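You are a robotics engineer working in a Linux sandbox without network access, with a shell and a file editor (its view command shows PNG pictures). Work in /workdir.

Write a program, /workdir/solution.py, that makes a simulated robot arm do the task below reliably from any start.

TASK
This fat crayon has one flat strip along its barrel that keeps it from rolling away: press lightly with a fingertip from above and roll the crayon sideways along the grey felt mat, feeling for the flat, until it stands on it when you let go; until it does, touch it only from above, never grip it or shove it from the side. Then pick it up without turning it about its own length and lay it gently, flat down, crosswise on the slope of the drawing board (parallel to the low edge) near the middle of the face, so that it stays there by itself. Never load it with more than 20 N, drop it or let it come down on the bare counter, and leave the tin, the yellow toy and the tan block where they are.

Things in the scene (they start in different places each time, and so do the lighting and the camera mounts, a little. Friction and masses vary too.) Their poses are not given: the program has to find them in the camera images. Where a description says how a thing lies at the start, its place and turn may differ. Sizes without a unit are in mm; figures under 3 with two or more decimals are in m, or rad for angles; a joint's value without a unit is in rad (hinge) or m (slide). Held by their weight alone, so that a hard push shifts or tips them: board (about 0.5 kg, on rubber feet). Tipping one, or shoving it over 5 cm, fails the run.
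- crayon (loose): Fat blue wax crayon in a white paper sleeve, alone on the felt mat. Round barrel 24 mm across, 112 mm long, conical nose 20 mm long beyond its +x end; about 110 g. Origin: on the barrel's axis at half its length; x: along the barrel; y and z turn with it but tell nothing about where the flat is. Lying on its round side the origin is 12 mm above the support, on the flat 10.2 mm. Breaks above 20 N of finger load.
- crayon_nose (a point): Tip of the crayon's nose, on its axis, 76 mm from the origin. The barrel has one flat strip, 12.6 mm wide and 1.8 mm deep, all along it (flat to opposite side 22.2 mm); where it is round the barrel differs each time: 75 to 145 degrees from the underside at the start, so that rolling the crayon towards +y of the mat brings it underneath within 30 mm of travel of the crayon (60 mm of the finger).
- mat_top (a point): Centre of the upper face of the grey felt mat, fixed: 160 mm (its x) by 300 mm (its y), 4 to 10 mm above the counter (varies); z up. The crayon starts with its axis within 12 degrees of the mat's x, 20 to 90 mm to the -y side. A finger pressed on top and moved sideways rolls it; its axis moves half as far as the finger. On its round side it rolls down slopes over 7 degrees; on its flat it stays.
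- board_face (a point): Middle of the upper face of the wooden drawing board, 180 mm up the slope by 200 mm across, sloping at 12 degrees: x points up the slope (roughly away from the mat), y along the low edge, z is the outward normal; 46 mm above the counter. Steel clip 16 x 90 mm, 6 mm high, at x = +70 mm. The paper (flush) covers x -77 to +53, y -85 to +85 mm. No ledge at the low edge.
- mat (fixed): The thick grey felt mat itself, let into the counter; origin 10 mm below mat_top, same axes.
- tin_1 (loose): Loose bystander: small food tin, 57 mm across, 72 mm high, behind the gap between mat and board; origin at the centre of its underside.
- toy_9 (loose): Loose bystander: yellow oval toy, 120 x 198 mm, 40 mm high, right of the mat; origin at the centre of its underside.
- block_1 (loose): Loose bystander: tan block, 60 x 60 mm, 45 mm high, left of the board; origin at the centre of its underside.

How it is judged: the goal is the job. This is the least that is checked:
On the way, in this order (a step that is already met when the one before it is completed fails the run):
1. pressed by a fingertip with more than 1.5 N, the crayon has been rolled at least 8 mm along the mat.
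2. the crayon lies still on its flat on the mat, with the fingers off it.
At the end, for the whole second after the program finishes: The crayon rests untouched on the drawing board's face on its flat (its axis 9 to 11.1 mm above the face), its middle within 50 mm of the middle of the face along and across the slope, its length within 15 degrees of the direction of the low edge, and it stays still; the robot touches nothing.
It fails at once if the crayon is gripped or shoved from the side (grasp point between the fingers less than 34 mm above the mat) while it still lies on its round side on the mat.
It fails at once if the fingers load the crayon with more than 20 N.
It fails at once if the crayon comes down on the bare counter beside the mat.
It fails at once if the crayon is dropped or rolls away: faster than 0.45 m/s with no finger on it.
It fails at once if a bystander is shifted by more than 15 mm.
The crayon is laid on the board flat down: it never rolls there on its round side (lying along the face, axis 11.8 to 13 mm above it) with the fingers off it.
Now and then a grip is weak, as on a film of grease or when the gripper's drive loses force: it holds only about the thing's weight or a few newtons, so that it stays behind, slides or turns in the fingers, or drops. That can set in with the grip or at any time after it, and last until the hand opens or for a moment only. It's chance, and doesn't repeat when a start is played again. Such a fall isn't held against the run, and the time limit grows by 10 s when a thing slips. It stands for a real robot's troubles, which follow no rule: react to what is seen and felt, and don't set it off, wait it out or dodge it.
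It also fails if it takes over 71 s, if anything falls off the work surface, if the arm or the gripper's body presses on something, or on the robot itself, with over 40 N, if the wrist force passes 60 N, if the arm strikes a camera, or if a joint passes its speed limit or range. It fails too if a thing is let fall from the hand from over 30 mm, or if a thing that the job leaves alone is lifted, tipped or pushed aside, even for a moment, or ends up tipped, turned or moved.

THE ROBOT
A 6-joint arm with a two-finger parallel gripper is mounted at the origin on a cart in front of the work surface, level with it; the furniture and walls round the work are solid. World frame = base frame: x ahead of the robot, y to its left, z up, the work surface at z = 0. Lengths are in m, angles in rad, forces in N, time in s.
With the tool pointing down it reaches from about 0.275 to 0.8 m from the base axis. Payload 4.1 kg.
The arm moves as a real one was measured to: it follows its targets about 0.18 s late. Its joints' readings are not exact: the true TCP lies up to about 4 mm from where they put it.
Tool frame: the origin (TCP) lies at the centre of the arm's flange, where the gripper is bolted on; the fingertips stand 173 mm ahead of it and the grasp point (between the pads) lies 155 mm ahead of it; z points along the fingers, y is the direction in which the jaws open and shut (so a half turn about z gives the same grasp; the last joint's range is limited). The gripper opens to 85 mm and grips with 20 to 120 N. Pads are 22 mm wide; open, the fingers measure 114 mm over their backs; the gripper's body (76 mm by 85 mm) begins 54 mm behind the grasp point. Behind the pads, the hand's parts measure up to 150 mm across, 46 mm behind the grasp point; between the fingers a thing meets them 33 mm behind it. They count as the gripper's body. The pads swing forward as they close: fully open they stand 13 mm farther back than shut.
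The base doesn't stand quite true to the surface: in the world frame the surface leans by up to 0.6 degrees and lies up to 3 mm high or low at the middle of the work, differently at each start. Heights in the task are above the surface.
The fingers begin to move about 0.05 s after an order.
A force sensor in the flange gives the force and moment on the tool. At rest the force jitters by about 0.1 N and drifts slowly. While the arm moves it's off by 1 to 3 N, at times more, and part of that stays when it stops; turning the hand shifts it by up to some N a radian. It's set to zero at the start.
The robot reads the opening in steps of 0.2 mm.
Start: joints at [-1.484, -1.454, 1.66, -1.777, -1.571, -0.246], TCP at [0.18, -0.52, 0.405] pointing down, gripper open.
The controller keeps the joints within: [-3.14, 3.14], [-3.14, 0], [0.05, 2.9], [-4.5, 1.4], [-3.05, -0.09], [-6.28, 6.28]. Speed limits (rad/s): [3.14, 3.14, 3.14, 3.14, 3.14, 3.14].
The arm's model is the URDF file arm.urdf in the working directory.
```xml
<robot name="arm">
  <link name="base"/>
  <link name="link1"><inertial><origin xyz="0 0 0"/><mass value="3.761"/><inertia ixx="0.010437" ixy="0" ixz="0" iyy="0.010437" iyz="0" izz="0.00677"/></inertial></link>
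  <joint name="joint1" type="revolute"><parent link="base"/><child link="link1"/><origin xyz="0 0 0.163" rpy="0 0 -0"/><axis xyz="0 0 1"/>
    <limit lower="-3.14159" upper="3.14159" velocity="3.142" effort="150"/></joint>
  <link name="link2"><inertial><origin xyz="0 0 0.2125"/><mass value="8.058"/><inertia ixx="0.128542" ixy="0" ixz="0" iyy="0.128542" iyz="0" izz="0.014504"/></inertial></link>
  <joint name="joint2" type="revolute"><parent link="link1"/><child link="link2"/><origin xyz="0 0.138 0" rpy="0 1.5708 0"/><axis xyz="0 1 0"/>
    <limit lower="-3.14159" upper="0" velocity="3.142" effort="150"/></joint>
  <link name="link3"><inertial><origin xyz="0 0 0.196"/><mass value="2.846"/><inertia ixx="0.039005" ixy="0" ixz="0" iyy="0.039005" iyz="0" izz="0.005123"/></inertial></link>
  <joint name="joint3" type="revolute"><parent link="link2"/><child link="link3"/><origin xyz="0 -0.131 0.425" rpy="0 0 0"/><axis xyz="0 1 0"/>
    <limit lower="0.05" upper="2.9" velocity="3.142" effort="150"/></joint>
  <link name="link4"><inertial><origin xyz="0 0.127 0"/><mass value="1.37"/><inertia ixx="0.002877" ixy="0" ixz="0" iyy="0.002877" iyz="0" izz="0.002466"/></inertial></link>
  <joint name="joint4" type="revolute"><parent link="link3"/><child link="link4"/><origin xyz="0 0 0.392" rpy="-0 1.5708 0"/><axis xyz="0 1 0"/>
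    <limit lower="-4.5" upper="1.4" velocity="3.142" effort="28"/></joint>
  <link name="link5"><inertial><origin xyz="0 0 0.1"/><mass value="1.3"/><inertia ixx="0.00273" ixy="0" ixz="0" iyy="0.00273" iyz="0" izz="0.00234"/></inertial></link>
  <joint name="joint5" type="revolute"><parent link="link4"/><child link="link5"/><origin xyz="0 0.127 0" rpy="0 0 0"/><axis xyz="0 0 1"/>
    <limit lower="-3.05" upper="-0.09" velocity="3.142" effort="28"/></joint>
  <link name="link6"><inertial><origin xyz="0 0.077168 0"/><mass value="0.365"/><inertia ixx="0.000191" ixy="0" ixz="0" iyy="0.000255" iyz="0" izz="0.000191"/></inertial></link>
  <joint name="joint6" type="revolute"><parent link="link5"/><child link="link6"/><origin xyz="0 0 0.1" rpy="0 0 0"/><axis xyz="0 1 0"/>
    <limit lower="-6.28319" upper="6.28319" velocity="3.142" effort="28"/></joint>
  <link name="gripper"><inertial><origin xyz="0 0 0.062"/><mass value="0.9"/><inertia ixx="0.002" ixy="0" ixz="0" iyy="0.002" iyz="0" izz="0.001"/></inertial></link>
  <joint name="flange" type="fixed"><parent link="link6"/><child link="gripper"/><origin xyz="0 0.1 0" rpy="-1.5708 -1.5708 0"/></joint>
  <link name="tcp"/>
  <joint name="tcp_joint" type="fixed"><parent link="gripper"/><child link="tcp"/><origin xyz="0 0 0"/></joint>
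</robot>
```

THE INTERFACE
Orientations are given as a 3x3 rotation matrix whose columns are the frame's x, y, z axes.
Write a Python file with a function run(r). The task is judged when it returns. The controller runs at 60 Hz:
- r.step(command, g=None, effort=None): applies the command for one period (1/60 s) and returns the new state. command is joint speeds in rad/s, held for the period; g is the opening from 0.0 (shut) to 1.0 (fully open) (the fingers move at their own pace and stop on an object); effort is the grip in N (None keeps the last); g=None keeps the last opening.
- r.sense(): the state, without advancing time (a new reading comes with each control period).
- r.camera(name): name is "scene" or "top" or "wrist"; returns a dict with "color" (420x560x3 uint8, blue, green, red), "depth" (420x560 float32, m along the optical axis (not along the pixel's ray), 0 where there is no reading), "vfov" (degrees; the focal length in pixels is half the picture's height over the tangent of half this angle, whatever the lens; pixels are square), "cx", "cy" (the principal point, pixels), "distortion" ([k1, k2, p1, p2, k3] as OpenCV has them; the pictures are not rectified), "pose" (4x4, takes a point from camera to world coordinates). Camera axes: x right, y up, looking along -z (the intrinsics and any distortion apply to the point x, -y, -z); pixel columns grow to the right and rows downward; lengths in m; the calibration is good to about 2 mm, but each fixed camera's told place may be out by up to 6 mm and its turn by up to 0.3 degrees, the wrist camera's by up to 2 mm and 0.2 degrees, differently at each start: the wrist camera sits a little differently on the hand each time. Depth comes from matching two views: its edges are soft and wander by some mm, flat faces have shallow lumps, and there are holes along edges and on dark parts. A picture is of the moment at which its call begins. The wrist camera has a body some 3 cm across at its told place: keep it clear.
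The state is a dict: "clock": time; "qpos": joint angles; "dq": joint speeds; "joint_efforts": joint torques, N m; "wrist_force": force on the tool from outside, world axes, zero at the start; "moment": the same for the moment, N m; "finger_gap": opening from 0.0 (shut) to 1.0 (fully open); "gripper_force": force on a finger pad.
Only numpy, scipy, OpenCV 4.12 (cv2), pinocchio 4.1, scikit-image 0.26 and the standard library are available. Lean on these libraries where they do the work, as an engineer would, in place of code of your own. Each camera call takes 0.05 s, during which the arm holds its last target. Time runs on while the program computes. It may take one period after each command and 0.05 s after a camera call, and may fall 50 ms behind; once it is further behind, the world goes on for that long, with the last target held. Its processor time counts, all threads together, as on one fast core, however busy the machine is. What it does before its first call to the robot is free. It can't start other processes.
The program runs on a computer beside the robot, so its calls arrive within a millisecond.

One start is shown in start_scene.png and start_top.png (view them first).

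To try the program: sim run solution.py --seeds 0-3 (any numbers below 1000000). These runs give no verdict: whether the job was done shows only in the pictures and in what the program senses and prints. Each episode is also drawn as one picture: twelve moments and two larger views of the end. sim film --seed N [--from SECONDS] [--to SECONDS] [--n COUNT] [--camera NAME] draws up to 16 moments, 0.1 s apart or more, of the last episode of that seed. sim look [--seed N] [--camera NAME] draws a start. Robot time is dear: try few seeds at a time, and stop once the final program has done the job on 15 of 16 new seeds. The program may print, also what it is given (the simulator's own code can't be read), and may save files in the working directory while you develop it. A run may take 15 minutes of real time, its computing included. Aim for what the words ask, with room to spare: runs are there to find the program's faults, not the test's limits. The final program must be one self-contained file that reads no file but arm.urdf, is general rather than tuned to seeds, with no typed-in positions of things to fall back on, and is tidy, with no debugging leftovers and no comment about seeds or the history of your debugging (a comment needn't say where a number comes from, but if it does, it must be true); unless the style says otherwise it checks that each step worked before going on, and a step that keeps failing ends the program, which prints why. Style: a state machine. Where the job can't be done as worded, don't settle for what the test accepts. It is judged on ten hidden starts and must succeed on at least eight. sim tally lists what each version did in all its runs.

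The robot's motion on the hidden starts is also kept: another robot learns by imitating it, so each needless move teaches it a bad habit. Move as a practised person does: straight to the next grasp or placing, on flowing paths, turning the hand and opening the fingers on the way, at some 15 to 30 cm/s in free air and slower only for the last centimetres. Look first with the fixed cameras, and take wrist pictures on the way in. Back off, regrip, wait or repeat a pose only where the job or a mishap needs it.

```bash
cd /workdir; ls -la; sim --help; nproc; python3 -V
```

View /workdir/start_scene.png

View /workdir/start_top.png

```text
total 540
drwxr-xr-x  3 agent agent   4096 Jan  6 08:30 .
drwxr-xr-x 23 root  root    4096 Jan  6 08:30 ..
-rw-r--r--  1 agent agent   2848 Jan  1  1970 arm.urdf
drwxr-xr-x  2 agent agent   4096 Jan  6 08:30 pics
-rw-r--r--  1 agent agent 292639 Jan  1  1970 start_scene.png
-rw-r--r--  1 agent agent 238538 Jan  1  1970 start_top.png
usage: sim [-h] {run,look,film,tally} ...

positional arguments:
  {run,look,film,tally}

options:
  -h, --help            show this help message and exit
4
Python 3.13.15
```

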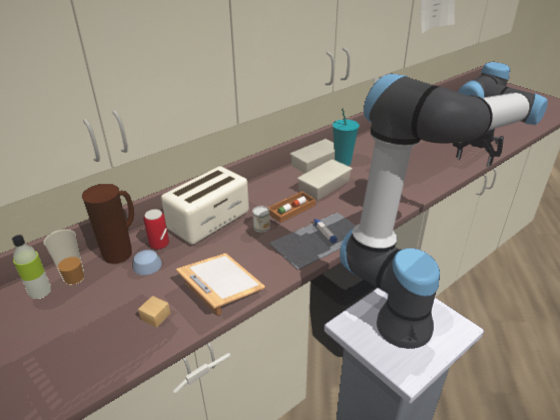

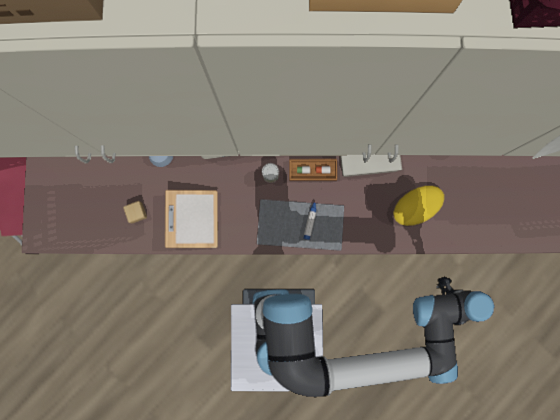

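```bash
cd /workdir; for c in run look film tally; do sim $c --help; done; ls pics; sim look --seed 1 --camera top; sim look --seed 2 --camera top;  sim look --seed 1 --camera wrist; sim tally
```

```text
usage: sim run [-h] [--seeds SEEDS] [--film] program

positional arguments:
  program

options:
  -h, --help     show this help message and exit
  --seeds SEEDS
  --film
usage: sim look [-h] [--seed SEED] [--camera CAMERA]

options:
  -h, --help       show this help message and exit
  --seed SEED
  --camera CAMERA
usage: sim film [-h] [--seed SEED] [--from START] [--to STOP] [--n N]
                [--camera CAMERA]

options:
  -h, --help       show this help message and exit
  --seed SEED
  --from START
  --to STOP
  --n N
  --camera CAMERA
usage: sim tally [-h] [program]

positional arguments:
  program

options:
  -h, --help  show this help message and exit
picture: /workdir/pics/look_1.png
picture: /workdir/pics/look_2.png
picture: /workdir/pics/look_3.png
no runs yet
```

View /workdir/pics/look_1.png

View /workdir/pics/look_2.png

View /workdir/pics/look_3.png

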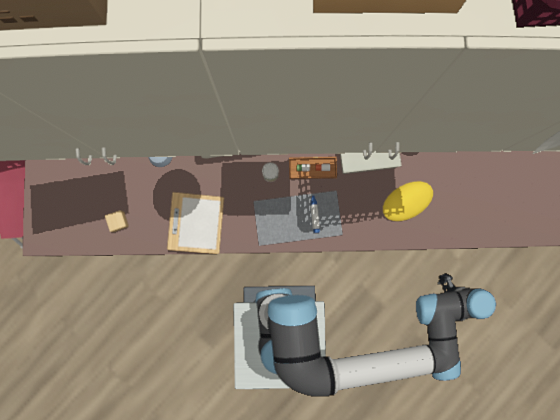

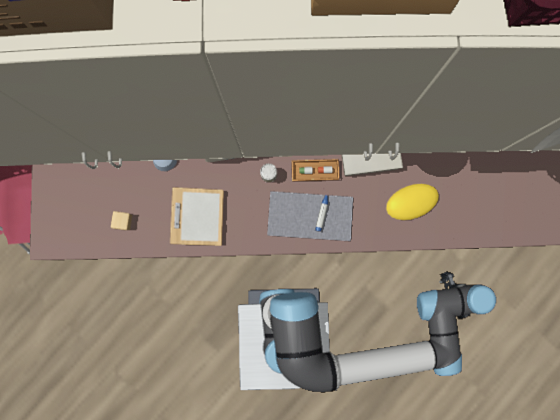

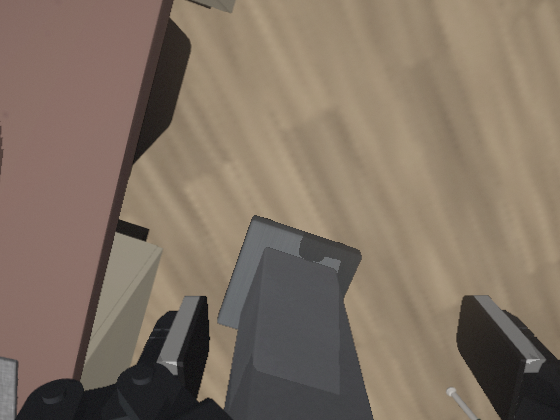

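```bash
cd /workdir; mkdir -p d; cat > dump.py <<'E'
import pickle, time, numpy as np, os
def run(r):
    s=r.sense()
    o={n:r.camera(n) for n in ("top","scene","wrist")}
    o['s']=s
    n=len(os.listdir('d'))
    pickle.dump(o,open(f'd/start_{n}_{os.getpid()}_{int(time.time()*1000)%100000}.pkl','wb'))
    print(s)
    for n in ("top","scene","wrist"):
        c=o[n]; print(n,c['vfov'],c['cx'],c['cy'],c['distortion'],np.round(c['pose'],3))
E
sim run dump.py --seeds 0-3; ls d
```

```text
seed 0: ran (1.45 s)
  peaks (forces smoothed over 0.04 s; joint_speed as a share of its limit): {'wrist_N': 0.02, 'joint_speed': 0.0}
  printed:
    {'clock': 0.0, 'qpos': array([-1.4841  , -1.4535  ,  1.660008, -1.777296, -1.5708  , -0.246108]), 'dq': array([ 8.07224338e-04, -3.60792111e-04, -1.29722559e-03, -1.45590996e-03,
           -9.75603962e-04, -3.65489890e-05]), 'joint_efforts': array([-7.08998211e-02, -2.75920796e+01, -2.27039312e+01, -2.54630252e+00,
           -1.05582826e-02,  1.06810264e-02]), 'wrist_force': array([0., 0., 0.]), 'moment': array([-5.33934054e-05, -7.51262272e-04,  4.54446361e-04]), 'gripper_force': 0.0, 'finger_gap': 1.0}
    top 42.835283511767976 282.64594402409546 203.1965908859352 [-0.10724058  0.          0.          0.          0.        ] [[ 0.003  0.993 -0.122  0.296]
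     [-1.     0.002 -0.004 -0.005]
     [-0.004  0.122  0.993  1.907]
     [ 0.     0.     0.     1.   ]]
    scene 47.605715728034 287.0750320071482 219.1182339936729 [-0.03096782  0.          0.          0.          0.        ] [[-0.663  0.437 -0.608 -0.473]
     [-0.748 -0.415  0.517  0.789]
     [-0.026  0.798  0.602  1.002]
     [ 0.     0.     0.     1.   ]]
    wrist 51.454029204936546 281.5151553221632 211.50582298418308 [-0.04117788  0.          0.          0.          0.        ] [[-0.945  0.311  0.101  0.224]
     [-0.327 -0.899 -0.292 -0.589]
     [-0.    -0.309  0.951  0.375]
     [ 0.     0.     0.     1.   ]]
seed 1: ran (1.45 s)
  peaks (forces smoothed over 0.04 s; joint_speed as a share of its limit): {'wrist_N': 0.02, 'joint_speed': 0.0}
  printed:
    {'clock': 0.0, 'qpos': array([-1.4841  , -1.4535  ,  1.659996, -1.777296, -1.5708  , -0.246096]), 'dq': array([-0.00017258,  0.00025744, -0.00152245, -0.00018801,  0.00158414,
            0.00145719]), 'joint_efforts': array([ 2.62813435e-01, -2.78370341e+01, -2.26585592e+01, -2.53338614e+00,
            3.28201187e-02,  2.46978947e-02]), 'wrist_force': array([0., 0., 0.]), 'moment': array([0.00870756, 0.0058047 , 0.0032811 ]), 'gripper_force': 0.0, 'finger_gap': 1.0}
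    top 42.835283511767976 282.64594402409546 203.1965908859352 [-0.10724058  0.          0.          0.          0.        ] [[-0.019  0.995 -0.096  0.311]
     [-1.    -0.019  0.004 -0.004]
     [ 0.002  0.096  0.995  1.901]
     [ 0.     0.     0.     1.   ]]
    scene 47.605715728034 287.0750320071482 219.1182339936729 [-0.03096782  0.          0.          0.          0.        ] [[-6.350e-01  4.650e-01 -6.170e-01 -4.480e-01]
     [-7.730e-01 -3.810e-01  5.070e-01  8.130e-01]
     [ 1.000e-03  7.990e-01  6.020e-01  1.005e+00]
     [ 0.000e+00  0.000e+00  0.000e+00  1.000e+00]]
    wrist 51.454029204936546 281.5151553221632 211.50582298418308 [-0.04117788  0.          0.          0.          0.        ] [[-0.945  0.311  0.101  0.224]
     [-0.327 -0.899 -0.292 -0.589]
     [-0.    -0.309  0.951  0.375]
     [ 0.     0.     0.     1.   ]]
seed 2: ran (1.45 s)
  peaks (forces smoothed over 0.04 s; joint_speed as a share of its limit): {'wrist_N': 0.02, 'joint_speed': 0.0}
  printed:
    {'clock': 0.0, 'qpos': array([-1.4841  , -1.4535  ,  1.659996, -1.777296, -1.5708  , -0.246096]), 'dq': array([ 0.00012921, -0.00060713,  0.00092172,  0.00039193,  0.00124285,
           -0.00111893]), 'joint_efforts': array([-1.47540121e-01, -2.76028988e+01, -2.27117503e+01, -2.54881686e+00,
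           -1.14306834e-02, -1.91156093e-02]), 'wrist_force': array([0., 0., 0.]), 'moment': array([-0.00013367,  0.00126502,  0.00095394]), 'gripper_force': 0.0, 'finger_gap': 1.0}
    top 42.835283511767976 282.64594402409546 203.1965908859352 [-0.10724058  0.          0.          0.          0.        ] [[-0.029  0.992 -0.122  0.278]
     [-0.999 -0.031 -0.009 -0.026]
     [-0.013  0.121  0.993  1.927]
     [ 0.     0.     0.     1.   ]]
    scene 47.605715728034 287.0750320071482 219.1182339936729 [-0.03096782  0.          0.          0.          0.        ] [[-0.64   0.46  -0.616 -0.479]
     [-0.769 -0.389  0.508  0.787]
     [-0.006  0.798  0.602  1.007]
     [ 0.     0.     0.     1.   ]]
    wrist 51.454029204936546 281.5151553221632 211.50582298418308 [-0.04117788  0.          0.          0.          0.        ] [[-0.945  0.311  0.101  0.224]
     [-0.327 -0.899 -0.292 -0.589]
     [-0.    -0.309  0.951  0.375]
     [ 0.     0.     0.     1.   ]]
seed 3: ran (1.45 s)
  peaks (forces smoothed over 0.04 s; joint_speed as a share of its limit): {'wrist_N': 0.02, 'joint_speed': 0.0}
  printed:
    {'clock': 0.0, 'qpos': array([-1.4841  , -1.4535  ,  1.659996, -1.777296, -1.5708  , -0.246096]), 'dq': array([-5.16048970e-04,  8.50927954e-04,  6.35547411e-04, -1.94224715e-05,
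           -2.57631745e-04, -9.90359677e-04]), 'joint_efforts': array([-3.10308943e-01, -2.78257111e+01, -2.26894965e+01, -2.51117290e+00,
           -1.16479100e-02, -3.87217313e-03]), 'wrist_force': array([0., 0., 0.]), 'moment': array([-0.00685498,  0.00107368,  0.00522572]), 'gripper_force': 0.0, 'finger_gap': 1.0}
    top 42.835283511767976 282.64594402409546 203.1965908859352 [-0.10724058  0.          0.          0.          0.        ] [[-0.012  0.993 -0.119  0.278]
     [-1.    -0.013 -0.004 -0.018]
     [-0.005  0.119  0.993  1.919]
     [ 0.     0.     0.     1.   ]]
    scene 47.605715728034 287.0750320071482 219.1182339936729 [-0.03096782  0.          0.          0.          0.        ] [[-0.625  0.468 -0.625 -0.478]
     [-0.781 -0.363  0.509  0.803]
     [ 0.011  0.806  0.592  0.998]
     [ 0.     0.     0.     1.   ]]
    wrist 51.454029204936546 281.5151553221632 211.50582298418308 [-0.04117788  0.          0.          0.          0.        ] [[-0.945  0.311  0.101  0.224]
     [-0.327 -0.899 -0.292 -0.589]
     [-0.    -0.309  0.951  0.375]
     [ 0.     0.     0.     1.   ]]
4 run
start_0_964_28732.pkl
start_1_968_29562.pkl
start_2_969_29819.pkl
start_3_967_29902.pkl
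```

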